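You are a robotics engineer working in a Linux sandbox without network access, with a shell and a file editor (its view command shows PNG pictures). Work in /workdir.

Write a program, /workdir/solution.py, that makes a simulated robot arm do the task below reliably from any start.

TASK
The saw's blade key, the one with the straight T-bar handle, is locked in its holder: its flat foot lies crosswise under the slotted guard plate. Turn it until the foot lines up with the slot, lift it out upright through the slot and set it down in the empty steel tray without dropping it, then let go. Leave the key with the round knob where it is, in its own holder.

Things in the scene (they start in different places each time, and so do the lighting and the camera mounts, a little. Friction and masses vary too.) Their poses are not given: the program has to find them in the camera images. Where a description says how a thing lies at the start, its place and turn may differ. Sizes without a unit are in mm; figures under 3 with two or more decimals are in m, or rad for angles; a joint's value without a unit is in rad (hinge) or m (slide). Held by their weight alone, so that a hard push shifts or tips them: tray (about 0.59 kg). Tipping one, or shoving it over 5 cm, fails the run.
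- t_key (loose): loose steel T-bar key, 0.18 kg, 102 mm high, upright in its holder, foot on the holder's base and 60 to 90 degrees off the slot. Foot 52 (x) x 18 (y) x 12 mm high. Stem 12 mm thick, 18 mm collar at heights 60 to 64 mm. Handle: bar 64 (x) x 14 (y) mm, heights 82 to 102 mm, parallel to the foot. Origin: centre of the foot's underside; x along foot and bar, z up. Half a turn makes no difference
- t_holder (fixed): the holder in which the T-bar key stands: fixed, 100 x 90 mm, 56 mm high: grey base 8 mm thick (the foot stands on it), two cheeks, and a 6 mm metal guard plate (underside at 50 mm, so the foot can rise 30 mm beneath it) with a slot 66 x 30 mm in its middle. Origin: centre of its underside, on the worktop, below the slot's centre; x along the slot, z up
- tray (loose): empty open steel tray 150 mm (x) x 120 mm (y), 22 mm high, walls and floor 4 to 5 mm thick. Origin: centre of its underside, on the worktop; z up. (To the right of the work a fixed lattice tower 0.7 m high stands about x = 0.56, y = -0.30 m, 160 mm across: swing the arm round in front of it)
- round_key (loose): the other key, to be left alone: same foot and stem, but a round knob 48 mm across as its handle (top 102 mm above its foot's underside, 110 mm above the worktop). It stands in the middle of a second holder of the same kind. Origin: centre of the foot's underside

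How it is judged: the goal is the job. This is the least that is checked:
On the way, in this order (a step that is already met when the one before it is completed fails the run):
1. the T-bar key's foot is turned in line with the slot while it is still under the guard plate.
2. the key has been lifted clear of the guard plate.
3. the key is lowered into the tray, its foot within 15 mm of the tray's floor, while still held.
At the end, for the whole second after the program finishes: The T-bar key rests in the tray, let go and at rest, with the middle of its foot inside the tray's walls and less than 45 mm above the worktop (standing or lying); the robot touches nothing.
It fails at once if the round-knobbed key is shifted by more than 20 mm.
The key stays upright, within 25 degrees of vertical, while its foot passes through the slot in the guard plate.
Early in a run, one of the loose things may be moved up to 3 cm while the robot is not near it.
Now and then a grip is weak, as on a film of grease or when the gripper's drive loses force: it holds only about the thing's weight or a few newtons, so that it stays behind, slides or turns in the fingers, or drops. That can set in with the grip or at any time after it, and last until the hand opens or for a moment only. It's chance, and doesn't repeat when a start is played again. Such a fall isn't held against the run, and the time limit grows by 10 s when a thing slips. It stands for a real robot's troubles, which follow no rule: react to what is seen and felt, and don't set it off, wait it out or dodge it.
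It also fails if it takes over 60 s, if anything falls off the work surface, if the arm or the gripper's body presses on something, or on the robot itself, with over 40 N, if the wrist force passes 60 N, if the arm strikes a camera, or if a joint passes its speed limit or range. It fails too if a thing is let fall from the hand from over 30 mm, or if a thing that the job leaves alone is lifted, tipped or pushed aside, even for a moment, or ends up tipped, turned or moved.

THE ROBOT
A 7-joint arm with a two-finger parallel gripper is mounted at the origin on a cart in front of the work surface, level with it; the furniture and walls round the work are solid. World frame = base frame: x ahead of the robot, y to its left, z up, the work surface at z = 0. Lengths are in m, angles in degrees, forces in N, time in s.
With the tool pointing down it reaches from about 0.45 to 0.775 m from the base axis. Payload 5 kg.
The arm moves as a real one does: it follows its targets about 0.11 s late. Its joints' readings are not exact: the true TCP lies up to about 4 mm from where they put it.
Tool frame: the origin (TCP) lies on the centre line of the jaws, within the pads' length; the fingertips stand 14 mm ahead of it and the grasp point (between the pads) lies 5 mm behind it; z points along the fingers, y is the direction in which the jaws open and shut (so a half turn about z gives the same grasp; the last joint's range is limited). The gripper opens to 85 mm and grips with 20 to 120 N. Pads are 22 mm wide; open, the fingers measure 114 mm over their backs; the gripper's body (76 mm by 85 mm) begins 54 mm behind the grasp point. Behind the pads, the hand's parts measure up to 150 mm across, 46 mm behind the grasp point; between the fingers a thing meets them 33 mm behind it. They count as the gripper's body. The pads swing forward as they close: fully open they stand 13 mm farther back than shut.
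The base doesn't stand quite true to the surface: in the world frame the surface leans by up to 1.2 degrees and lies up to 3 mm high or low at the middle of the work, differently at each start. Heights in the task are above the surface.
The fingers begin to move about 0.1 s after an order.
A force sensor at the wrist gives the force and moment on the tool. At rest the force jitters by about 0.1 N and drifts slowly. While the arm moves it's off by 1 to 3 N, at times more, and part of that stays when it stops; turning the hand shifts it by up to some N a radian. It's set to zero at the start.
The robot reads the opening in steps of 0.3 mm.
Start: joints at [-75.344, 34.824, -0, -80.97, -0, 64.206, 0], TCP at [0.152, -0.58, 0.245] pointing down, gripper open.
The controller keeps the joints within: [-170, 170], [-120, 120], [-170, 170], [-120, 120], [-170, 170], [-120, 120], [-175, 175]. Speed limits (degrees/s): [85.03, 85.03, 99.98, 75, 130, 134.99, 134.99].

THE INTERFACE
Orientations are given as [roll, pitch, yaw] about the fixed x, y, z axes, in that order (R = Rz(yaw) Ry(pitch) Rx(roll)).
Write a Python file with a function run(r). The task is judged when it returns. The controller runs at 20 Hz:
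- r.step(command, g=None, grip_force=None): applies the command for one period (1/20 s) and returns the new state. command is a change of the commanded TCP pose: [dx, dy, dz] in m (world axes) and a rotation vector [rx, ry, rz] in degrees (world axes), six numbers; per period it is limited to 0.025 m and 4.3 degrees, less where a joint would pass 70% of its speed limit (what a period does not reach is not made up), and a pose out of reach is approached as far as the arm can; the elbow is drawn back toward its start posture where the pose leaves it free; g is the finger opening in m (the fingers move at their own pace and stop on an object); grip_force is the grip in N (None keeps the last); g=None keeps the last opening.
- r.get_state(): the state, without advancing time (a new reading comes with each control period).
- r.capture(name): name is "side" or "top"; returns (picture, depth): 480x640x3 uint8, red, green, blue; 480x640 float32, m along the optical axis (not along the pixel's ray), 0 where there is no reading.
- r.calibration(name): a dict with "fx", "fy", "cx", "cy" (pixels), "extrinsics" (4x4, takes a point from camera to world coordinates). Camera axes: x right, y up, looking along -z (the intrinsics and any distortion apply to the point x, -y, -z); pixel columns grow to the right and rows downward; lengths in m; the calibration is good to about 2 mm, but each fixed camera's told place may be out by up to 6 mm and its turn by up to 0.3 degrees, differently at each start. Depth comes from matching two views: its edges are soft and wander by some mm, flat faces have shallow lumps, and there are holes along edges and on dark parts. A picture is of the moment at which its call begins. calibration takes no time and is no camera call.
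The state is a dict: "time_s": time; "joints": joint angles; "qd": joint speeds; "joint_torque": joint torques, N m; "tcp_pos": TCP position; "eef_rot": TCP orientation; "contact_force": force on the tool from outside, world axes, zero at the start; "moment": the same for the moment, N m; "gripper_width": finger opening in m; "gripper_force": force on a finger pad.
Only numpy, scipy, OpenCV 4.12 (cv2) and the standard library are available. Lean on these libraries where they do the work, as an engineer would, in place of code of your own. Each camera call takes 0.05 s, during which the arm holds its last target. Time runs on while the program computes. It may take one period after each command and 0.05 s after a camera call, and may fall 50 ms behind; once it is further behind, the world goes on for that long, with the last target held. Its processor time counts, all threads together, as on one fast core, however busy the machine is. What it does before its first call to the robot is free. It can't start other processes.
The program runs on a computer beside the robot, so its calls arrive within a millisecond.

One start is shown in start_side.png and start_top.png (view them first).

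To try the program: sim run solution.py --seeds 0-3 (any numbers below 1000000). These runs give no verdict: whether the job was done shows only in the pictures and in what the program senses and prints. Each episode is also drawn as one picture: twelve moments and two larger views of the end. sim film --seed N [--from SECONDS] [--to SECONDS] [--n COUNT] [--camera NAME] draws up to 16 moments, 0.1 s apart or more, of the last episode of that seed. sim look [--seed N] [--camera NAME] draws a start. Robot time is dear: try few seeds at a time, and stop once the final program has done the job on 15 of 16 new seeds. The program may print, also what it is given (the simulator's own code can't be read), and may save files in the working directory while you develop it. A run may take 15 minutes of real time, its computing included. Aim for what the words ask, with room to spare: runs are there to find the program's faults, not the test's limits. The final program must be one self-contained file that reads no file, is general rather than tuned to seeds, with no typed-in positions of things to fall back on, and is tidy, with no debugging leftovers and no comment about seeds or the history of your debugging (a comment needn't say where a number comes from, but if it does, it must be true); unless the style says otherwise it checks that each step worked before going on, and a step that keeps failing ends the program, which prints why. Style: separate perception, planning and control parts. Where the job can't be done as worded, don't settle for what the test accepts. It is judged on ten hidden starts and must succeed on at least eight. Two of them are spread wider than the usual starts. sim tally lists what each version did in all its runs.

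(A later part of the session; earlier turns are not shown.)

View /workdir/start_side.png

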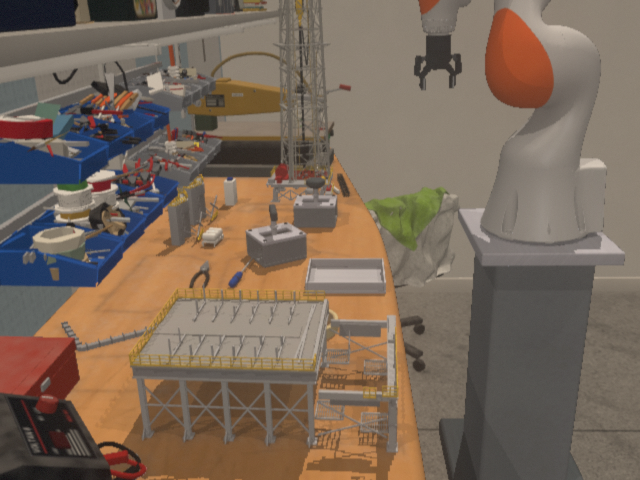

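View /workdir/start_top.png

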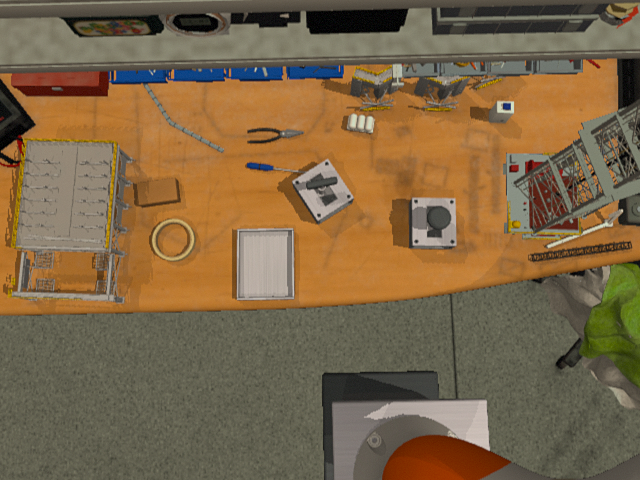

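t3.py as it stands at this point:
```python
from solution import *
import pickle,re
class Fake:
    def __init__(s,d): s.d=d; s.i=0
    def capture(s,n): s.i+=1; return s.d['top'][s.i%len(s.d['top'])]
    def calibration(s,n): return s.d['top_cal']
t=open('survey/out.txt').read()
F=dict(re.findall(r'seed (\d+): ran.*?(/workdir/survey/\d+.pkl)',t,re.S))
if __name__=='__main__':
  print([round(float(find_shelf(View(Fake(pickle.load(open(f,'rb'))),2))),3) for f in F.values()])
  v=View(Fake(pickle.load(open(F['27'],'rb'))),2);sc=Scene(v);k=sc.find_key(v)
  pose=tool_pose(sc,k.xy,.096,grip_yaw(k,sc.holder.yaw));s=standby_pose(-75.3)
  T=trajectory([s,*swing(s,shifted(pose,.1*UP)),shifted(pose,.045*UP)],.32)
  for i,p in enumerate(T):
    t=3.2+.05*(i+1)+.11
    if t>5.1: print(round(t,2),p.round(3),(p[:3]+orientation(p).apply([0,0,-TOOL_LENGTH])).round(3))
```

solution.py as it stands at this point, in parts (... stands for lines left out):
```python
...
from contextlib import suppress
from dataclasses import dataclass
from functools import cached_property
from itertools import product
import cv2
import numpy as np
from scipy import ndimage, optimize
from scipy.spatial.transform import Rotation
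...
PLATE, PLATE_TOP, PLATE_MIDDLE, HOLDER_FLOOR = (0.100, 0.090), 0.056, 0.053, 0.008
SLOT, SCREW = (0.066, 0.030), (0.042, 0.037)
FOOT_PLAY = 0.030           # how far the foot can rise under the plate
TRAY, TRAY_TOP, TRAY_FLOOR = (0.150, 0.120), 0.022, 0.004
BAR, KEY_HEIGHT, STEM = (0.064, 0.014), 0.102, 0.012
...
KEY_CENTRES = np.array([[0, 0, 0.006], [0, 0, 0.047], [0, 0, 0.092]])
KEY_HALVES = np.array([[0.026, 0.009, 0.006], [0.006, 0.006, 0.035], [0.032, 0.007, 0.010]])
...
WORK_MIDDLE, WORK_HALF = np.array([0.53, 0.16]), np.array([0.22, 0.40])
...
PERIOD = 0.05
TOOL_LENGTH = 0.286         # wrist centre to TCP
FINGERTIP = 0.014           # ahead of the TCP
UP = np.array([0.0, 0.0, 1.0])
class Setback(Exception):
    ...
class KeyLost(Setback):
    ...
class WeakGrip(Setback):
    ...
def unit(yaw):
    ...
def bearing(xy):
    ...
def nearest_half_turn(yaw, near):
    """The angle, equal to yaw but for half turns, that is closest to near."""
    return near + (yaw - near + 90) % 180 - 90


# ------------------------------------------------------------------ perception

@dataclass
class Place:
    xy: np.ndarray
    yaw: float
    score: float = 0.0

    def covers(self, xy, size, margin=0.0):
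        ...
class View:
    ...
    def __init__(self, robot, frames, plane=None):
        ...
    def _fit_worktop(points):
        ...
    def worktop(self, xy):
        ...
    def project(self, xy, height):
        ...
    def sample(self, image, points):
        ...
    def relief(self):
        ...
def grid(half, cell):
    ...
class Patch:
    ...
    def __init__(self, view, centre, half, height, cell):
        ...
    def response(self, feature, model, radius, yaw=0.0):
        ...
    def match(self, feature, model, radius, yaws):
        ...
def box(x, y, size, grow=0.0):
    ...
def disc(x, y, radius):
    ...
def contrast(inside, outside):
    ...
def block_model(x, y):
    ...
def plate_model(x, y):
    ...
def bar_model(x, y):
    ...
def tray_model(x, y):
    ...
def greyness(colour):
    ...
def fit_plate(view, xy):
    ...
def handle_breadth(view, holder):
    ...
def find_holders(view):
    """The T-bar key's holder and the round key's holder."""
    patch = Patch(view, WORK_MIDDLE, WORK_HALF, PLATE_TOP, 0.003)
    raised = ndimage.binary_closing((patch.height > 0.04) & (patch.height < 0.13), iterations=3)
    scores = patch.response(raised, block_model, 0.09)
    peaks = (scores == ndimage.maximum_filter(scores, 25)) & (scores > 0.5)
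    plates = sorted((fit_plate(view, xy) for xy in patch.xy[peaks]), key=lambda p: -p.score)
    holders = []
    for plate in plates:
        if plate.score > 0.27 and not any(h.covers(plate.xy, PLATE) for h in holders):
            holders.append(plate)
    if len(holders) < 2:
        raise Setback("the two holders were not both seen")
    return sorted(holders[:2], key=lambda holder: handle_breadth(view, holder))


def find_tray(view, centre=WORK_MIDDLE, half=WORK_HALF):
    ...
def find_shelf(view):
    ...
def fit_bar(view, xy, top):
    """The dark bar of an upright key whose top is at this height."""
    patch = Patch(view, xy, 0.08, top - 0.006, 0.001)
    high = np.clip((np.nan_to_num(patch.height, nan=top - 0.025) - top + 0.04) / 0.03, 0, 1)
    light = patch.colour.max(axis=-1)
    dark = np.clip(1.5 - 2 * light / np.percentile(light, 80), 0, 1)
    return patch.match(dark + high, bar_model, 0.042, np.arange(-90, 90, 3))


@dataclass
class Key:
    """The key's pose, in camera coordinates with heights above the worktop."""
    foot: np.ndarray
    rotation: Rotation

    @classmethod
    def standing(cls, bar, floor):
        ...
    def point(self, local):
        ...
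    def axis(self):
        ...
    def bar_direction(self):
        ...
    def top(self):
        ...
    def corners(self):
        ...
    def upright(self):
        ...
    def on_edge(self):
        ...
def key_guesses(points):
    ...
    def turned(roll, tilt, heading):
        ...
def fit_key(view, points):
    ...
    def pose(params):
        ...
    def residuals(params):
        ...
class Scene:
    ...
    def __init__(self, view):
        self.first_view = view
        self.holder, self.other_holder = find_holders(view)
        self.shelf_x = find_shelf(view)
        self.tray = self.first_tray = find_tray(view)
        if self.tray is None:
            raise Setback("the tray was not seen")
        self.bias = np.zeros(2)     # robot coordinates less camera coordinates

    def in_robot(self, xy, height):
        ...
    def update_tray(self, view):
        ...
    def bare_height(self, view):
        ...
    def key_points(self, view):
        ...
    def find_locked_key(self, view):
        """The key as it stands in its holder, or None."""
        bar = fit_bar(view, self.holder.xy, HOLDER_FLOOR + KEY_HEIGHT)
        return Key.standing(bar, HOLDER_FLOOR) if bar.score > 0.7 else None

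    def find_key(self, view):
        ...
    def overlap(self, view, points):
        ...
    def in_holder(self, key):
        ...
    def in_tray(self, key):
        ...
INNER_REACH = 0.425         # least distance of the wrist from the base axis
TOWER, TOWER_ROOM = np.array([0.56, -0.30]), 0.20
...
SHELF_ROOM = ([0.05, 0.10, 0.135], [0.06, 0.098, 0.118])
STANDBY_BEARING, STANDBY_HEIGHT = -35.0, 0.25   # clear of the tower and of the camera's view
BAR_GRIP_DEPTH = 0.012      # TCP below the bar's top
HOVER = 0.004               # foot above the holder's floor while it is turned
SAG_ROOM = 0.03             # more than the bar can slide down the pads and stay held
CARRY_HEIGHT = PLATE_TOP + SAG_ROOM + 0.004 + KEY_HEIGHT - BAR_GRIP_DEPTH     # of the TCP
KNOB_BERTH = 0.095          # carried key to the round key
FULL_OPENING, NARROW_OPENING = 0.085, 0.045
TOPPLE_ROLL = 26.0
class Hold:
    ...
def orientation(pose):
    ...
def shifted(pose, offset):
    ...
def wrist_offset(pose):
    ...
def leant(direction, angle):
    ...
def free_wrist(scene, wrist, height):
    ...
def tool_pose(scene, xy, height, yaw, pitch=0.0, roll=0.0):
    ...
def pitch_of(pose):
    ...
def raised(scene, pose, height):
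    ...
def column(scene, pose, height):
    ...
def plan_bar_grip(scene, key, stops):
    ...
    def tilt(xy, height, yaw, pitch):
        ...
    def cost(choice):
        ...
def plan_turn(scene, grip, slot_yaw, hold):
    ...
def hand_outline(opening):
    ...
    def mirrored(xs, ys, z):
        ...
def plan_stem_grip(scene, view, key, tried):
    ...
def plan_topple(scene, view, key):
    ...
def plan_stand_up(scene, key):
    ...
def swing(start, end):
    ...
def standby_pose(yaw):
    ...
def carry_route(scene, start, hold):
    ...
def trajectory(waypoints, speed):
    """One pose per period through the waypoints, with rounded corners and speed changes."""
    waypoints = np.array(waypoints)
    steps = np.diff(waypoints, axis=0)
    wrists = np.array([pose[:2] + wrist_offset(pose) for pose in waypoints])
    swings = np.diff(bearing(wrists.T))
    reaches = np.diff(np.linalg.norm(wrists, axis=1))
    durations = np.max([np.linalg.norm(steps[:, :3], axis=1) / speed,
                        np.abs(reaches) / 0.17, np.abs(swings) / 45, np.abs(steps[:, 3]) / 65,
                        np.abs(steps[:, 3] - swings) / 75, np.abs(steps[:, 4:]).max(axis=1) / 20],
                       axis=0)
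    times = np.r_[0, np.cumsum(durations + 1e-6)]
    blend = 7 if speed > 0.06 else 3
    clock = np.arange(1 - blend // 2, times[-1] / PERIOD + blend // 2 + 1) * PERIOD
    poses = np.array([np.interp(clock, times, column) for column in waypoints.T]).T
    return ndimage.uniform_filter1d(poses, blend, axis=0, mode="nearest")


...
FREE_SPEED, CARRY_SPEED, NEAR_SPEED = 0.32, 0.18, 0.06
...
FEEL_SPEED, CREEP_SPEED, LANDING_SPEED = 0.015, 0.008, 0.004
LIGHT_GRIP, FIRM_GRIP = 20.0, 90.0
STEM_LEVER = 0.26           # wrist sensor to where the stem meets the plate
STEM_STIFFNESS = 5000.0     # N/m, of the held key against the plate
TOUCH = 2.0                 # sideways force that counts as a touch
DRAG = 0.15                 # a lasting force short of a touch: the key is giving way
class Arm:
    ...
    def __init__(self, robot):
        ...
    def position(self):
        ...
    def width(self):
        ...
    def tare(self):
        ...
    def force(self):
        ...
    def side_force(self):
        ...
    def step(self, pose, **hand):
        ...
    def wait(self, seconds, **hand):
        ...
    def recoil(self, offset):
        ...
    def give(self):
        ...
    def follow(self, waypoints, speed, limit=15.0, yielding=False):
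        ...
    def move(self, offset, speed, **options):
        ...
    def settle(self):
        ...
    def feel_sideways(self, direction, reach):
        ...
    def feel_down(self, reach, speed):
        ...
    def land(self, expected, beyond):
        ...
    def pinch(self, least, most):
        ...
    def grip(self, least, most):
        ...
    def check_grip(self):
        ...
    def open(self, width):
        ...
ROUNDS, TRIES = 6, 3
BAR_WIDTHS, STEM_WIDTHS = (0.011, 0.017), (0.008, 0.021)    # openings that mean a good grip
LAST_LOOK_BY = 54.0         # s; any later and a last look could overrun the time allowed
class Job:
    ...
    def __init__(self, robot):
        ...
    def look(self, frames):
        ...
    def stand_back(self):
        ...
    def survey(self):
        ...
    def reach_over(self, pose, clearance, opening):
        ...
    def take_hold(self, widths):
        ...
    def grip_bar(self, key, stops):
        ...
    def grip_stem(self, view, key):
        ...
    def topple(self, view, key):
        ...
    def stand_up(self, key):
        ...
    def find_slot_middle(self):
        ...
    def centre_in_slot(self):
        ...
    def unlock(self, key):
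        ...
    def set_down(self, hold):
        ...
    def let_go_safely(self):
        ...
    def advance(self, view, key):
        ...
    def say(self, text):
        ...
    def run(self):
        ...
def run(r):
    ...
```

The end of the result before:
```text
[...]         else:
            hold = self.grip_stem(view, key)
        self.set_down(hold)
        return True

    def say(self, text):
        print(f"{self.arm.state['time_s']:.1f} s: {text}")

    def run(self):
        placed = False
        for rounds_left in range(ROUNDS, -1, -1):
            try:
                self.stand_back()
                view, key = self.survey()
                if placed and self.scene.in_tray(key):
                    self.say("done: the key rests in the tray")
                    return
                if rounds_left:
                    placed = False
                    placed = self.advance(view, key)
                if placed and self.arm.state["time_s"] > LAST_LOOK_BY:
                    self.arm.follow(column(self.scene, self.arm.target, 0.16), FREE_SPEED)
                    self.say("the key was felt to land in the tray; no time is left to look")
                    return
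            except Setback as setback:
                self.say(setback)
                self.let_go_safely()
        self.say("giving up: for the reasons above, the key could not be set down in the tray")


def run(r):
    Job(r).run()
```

```bash
cd /workdir; python3 - <<'E'
s=open('solution.py').read()
def rep(a,b):
    global s
    assert s.count(a)==1,a
    s=s.replace(a,b)
rep("    raised = ndimage.binary_closing","    tall = ndimage.binary_closing")
rep("patch.response(raised,","patch.response(tall,")
rep("np.interp(clock, times, column) for column in","np.interp(clock, times, values) for values in")
rep("    score: float = 0.0\n","    score: float\n")
rep("in camera coordinates with heights above the worktop","as seen, with heights above the worktop")
rep("# robot coordinates less camera coordinates","# where the robot finds a thing, less where it is seen")
rep("        return Key.standing(bar, HOLDER_FLOOR) if bar.score > 0.7 else None\n","        seen = bar.score > 0.7 and self.holder.covers(bar.xy, SLOT, 0.01)\n        return Key.standing(bar, HOLDER_FLOOR) if seen else None\n")
open('solution.py','w').write(s)
E
cat > t8.py <<'E'
from t3 import *
for s,f in F.items():
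    v=View(Fake(pickle.load(open(f,'rb'))),2);sc=Scene(v);k=sc.find_locked_key(v);p,y=plan_bar_grip(sc,k,[sc.holder,sc.tray]);t,a=plan_turn(sc,p,y,Hold(pitch_of(p)))
    k2=sc.find_key(v)
    print(s,sc.holder.xy.round(3),'turn',round(y-p[3]),'pitch',round(pitch_of(p)),'lift tilt',round(np.degrees(np.linalg.norm(a[:2])),1),'general fit agrees',k2 is not None and bool(sc.in_holder(k2) and k2.upright and np.linalg.norm(k2.foot-k.foot)<.003))
E
python3 t8.py; sim run solution.py --seeds 200-207
```

```text
4 [ 0.569 -0.016] turn -41 pitch -2 lift tilt 0.0 general fit agrees True
5 [0.505 0.284] turn 36 pitch 0 lift tilt 0.0 general fit agrees True
6 [0.51  0.362] turn 76 pitch 0 lift tilt 0.0 general fit agrees True
7 [0.57  0.372] turn 68 pitch -5 lift tilt 0.0 general fit agrees True
8 [0.459 0.001] turn -76 pitch 0 lift tilt 0.0 general fit agrees True
9 [0.526 0.288] turn 58 pitch -5 lift tilt 0.0 general fit agrees True
10 [0.506 0.35 ] turn -70 pitch 0 lift tilt 0.0 general fit agrees True
11 [ 0.555 -0.014] turn 30 pitch -1 lift tilt 0.0 general fit agrees True
12 [0.477 0.312] turn 22 pitch 0 lift tilt 0.0 general fit agrees True
13 [0.587 0.316] turn 88 pitch -4 lift tilt 0.0 general fit agrees True
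14 [0.481 0.232] turn 82 pitch -6 lift tilt 0.0 general fit agrees True
15 [ 0.547 -0.096] turn -85 pitch 0 lift tilt 0.0 general fit agrees True
16 [0.518 0.367] turn 79 pitch 0 lift tilt 0.0 general fit agrees True
17 [ 0.458 -0.109] turn 84 pitch 0 lift tilt 0.0 general fit agrees True
18 [ 0.465 -0.027] turn 76 pitch -3 lift tilt 0.0 general fit agrees True
19 [0.595 0.151] turn -84 pitch -9 lift tilt 0.0 general fit agrees True
20 [0.429 0.034] turn 70 pitch 0 lift tilt 0.0 general fit agrees True
21 [0.586 0.371] turn 46 pitch -4 lift tilt 0.0 general fit agrees True
22 [0.538 0.377] turn -86 pitch 0 lift tilt 0.0 general fit agrees True
23 [0.555 0.011] turn 87 pitch 0 lift tilt 0.0 general fit agrees True
24 [0.516 0.051] turn -62 pitch 0 lift tilt 0.0 general fit agrees True
25 [0.484 0.247] turn 87 pitch 0 lift tilt 0.0 general fit agrees True
26 [0.472 0.195] turn 68 pitch 0 lift tilt 0.0 general fit agrees True
27 [0.624 0.038] turn 78 pitch -14 lift tilt 0.0 general fit agrees True
seed 200: ran (29.67 s, 1.17 s of it while the program computed)
  peaks (forces smoothed over 0.04 s; joint_speed as a share of its limit): {'wrist_N': 8.19, 'joint_speed': 0.44}
  printed:
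    27.5 s: done: the key rests in the tray
seed 201: ran (29.68 s, 1.18 s of it while the program computed)
  peaks (forces smoothed over 0.04 s; joint_speed as a share of its limit): {'wrist_N': 7.98, 'joint_speed': 0.52}
  printed:
    9.2 s: the grip has gone slack; gripping again
    27.5 s: done: the key rests in the tray
seed 202: ran (28.53 s, 1.08 s of it while the program computed)
  peaks (forces smoothed over 0.04 s; joint_speed as a share of its limit): {'wrist_N': 9.19, 'joint_speed': 0.42}
  printed:
    26.4 s: done: the key rests in the tray
seed 203: ran (27.48 s, 1.18 s of it while the program computed)
  peaks (forces smoothed over 0.04 s; joint_speed as a share of its limit): {'wrist_N': 6.9, 'joint_speed': 0.45}
  printed:
    25.3 s: done: the key rests in the tray
seed 204: ran (29.87 s, 1.17 s of it while the program computed)
  peaks (forces smoothed over 0.04 s; joint_speed as a share of its limit): {'wrist_N': 7.55, 'joint_speed': 0.43}
  printed:
    27.7 s: done: the key rests in the tray
seed 205: ran (30.27 s, 1.02 s of it while the program computed)
  peaks (forces smoothed over 0.04 s; joint_speed as a share of its limit): {'wrist_N': 8.63, 'joint_speed': 0.48}
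  printed:
    28.2 s: done: the key rests in the tray
seed 206: ran (30.07 s, 1.12 s of it while the program computed)
  peaks (forces smoothed over 0.04 s; joint_speed as a share of its limit): {'wrist_N': 7.34, 'joint_speed': 0.47}
  printed:
    27.9 s: done: the key rests in the tray
seed 207: ran (30.25 s, 1.1 s of it while the program computed)
  peaks (forces smoothed over 0.04 s; joint_speed as a share of its limit): {'wrist_N': 7.92, 'joint_speed': 0.55}
  printed:
    28.1 s: done: the key rests in the tray
seed 200 drawn, picture: /workdir/pics/film_77_200.png
seed 201 drawn, picture: /workdir/pics/film_77_201.png
seed 202 drawn, picture: /workdir/pics/film_77_202.png
seed 203 drawn, picture: /workdir/pics/film_77_203.png
seed 204 drawn, picture: /workdir/pics/film_77_204.png
seed 205 drawn, picture: /workdir/pics/film_77_205.png
seed 206 drawn, picture: /workdir/pics/film_77_206.png
seed 207 drawn, picture: /workdir/pics/film_77_207.png
8 run
```

```bash
cd /workdir; sim run solution.py --seeds 208-215 | grep -v drawn; cat > ends.py <<'E'
import cv2,glob,numpy as np
o=[]
for s in range(200,216):
    f=sorted(glob.glob('pics/film_*_%d.png'%s))[-1];im=cv2.imread(f)
    t=np.hstack([im[810:990,130:470],im[820:1000,790:1010]]);t=t.copy();cv2.putText(t,str(s),(2,14),0,.5,(255,255,255),2);o.append(t)
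o+=[o[0]*0]*2
cv2.imwrite('a.png',np.vstack([np.hstack(o[i:i+3]) for i in range(0,18,3)]))
E
python3 ends.py
```

View /workdir/a.png

```text
seed 208: ran (36.18 s, 1.12 s of it while the program computed)
  peaks (forces smoothed over 0.04 s; joint_speed as a share of its limit): {'wrist_N': 10.27, 'joint_speed': 0.42}
  printed:
    8.1 s: the grip has gone slack; gripping again
    14.1 s: the key turns in the fingers; gripping again
    34.1 s: done: the key rests in the tray
seed 209: ran (30.74 s, 1.14 s of it while the program computed)
  peaks (forces smoothed over 0.04 s; joint_speed as a share of its limit): {'wrist_N': 6.37, 'joint_speed': 0.47}
  printed:
    28.6 s: done: the key rests in the tray
seed 210: ran (30.2 s, 1.05 s of it while the program computed)
  peaks (forces smoothed over 0.04 s; joint_speed as a share of its limit): {'wrist_N': 9.2, 'joint_speed': 0.42}
  printed:
    28.1 s: done: the key rests in the tray
seed 211: ran (29.15 s, 1.15 s of it while the program computed)
  peaks (forces smoothed over 0.04 s; joint_speed as a share of its limit): {'wrist_N': 7.09, 'joint_speed': 0.43}
  printed:
    27.0 s: done: the key rests in the tray
seed 212: ran (29.25 s, 1.2 s of it while the program computed)
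  peaks (forces smoothed over 0.04 s; joint_speed as a share of its limit): {'wrist_N': 9.01, 'joint_speed': 0.45}
  printed:
    27.0 s: done: the key rests in the tray
seed 213: ran (29.96 s, 1.21 s of it while the program computed)
  peaks (forces smoothed over 0.04 s; joint_speed as a share of its limit): {'wrist_N': 10.58, 'joint_speed': 0.42}
  printed:
    27.7 s: done: the key rests in the tray
seed 214: ran (30.82 s, 1.27 s of it while the program computed)
  peaks (forces smoothed over 0.04 s; joint_speed as a share of its limit): {'wrist_N': 8.64, 'joint_speed': 0.44}
  printed:
    28.5 s: done: the key rests in the tray
seed 215: ran (30.73 s, 1.18 s of it while the program computed)
  peaks (forces smoothed over 0.04 s; joint_speed as a share of its limit): {'wrist_N': 11.94, 'joint_speed': 0.42}
  printed:
    28.6 s: done: the key rests in the tray
8 run
```

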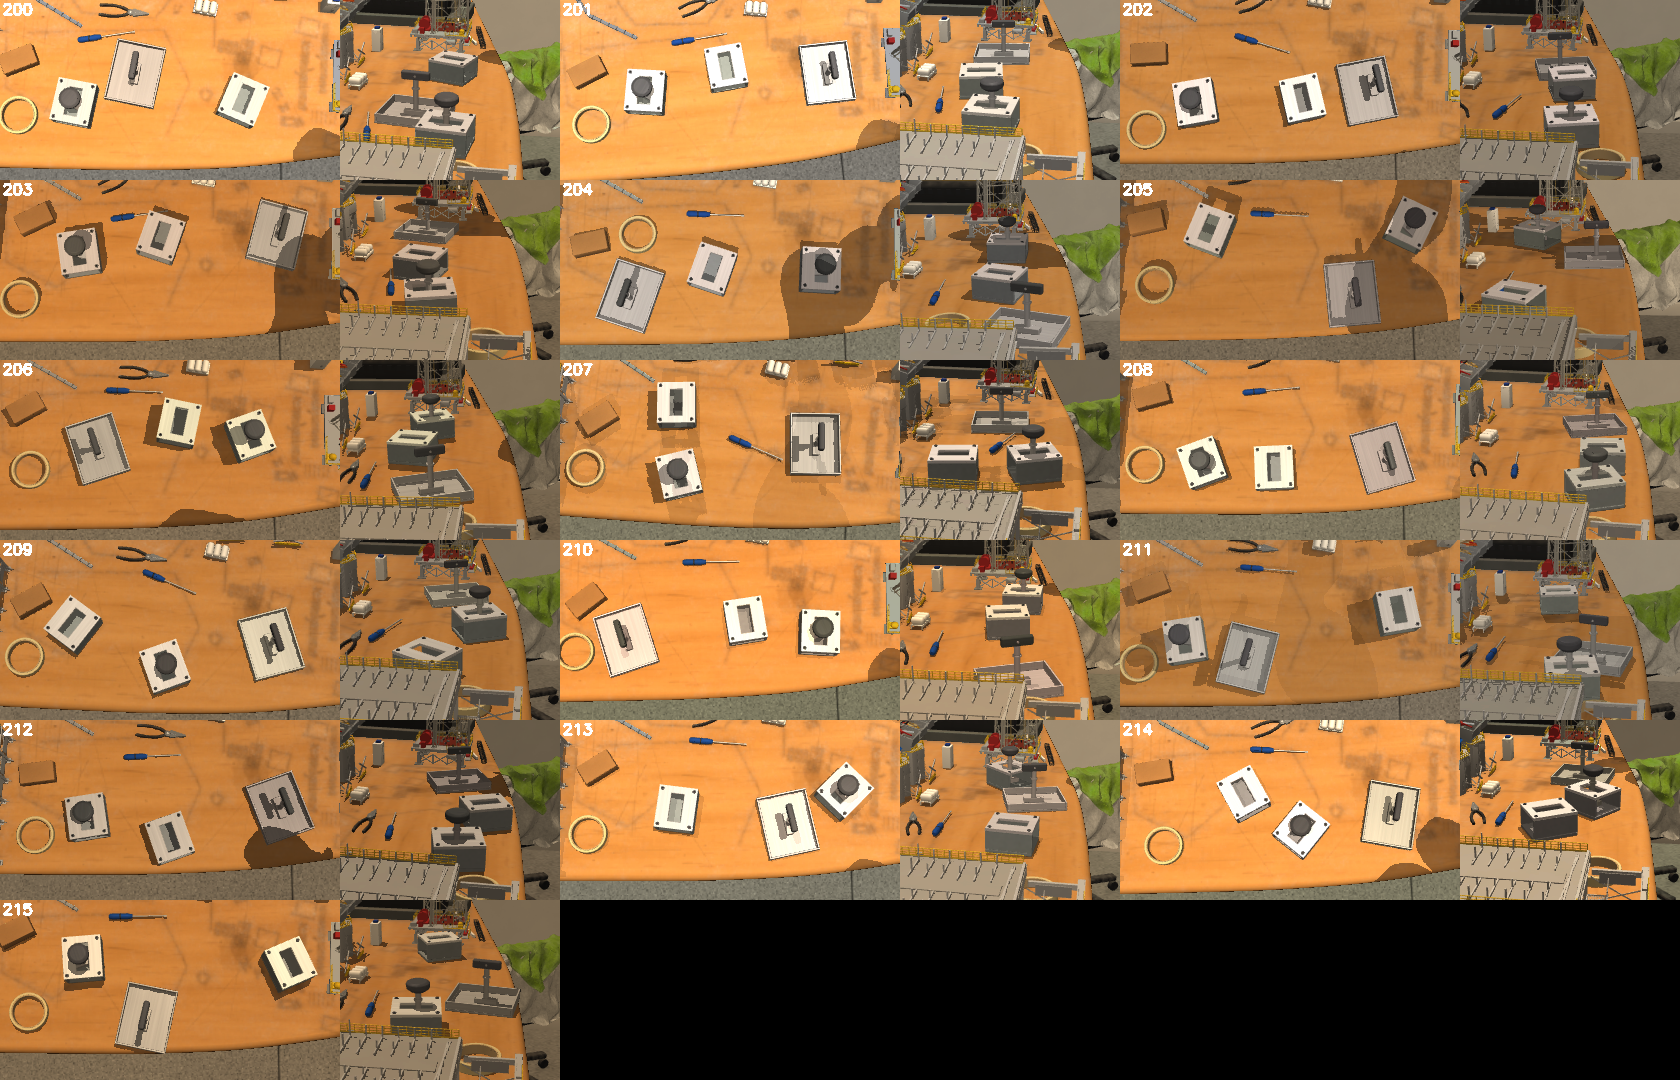

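```bash
cd /workdir; sim tally; grep -nE "seed|DEBUG|open\(" solution.py | grep -v "arm.open\|def open"; wc -l solution.py
```

```text
versions 1-7: 34 runs
version 8, dev.py: 6 runs, on seeds 9-14; peak wrist force 14 N, highest fall 71 mm, largest shift of a thing to be left alone 0 mm
version 9, dev.py: 1 runs, on seeds 8; peak wrist force 2 N, highest fall 0 mm, largest shift of a thing to be left alone 0 mm
version 10, dev.py: 6 runs, on seeds 9-14; peak wrist force 60 N, highest fall 72 mm, largest shift of a thing to be left alone 2 mm
version 11, dev.py: 6 runs, on seeds 14-19; peak wrist force 14 N, highest fall 69 mm, largest shift of a thing to be left alone 0 mm
version 12, dev.py: 1 runs, on seeds 16; peak wrist force 16 N, highest fall 66 mm, largest shift of a thing to be left alone 0 mm
version 13, dev.py: 6 runs, on seeds 100-105; peak wrist force 14 N, highest fall 0 mm, largest shift of a thing to be left alone 0 mm
version 14, dev.py: 1 runs, on seeds 16; peak wrist force 15 N, highest fall 57 mm, largest shift of a thing to be left alone 0 mm
version 15, dev.py: 1 runs, on seeds 16; peak wrist force 43 N, highest fall 49 mm, largest shift of a thing to be left alone 0 mm
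version 16, dev.py: 1 runs, on seeds 16; peak wrist force 9 N, highest fall 49 mm, largest shift of a thing to be left alone 0 mm
version 17, dev.py: 5 runs, on seeds 20-24; peak wrist force 60 N, highest fall 49 mm, largest shift of a thing to be left alone 0 mm
version 18, dev.py: 1 runs, on seeds 21; peak wrist force 15 N, highest fall 50 mm, largest shift of a thing to be left alone 0 mm
version 19, solution.py as it stands: 16 runs, on seeds 200-215; peak wrist force 12 N, highest fall 0 mm, largest shift of a thing to be left alone 0 mm
1082 solution.py
```

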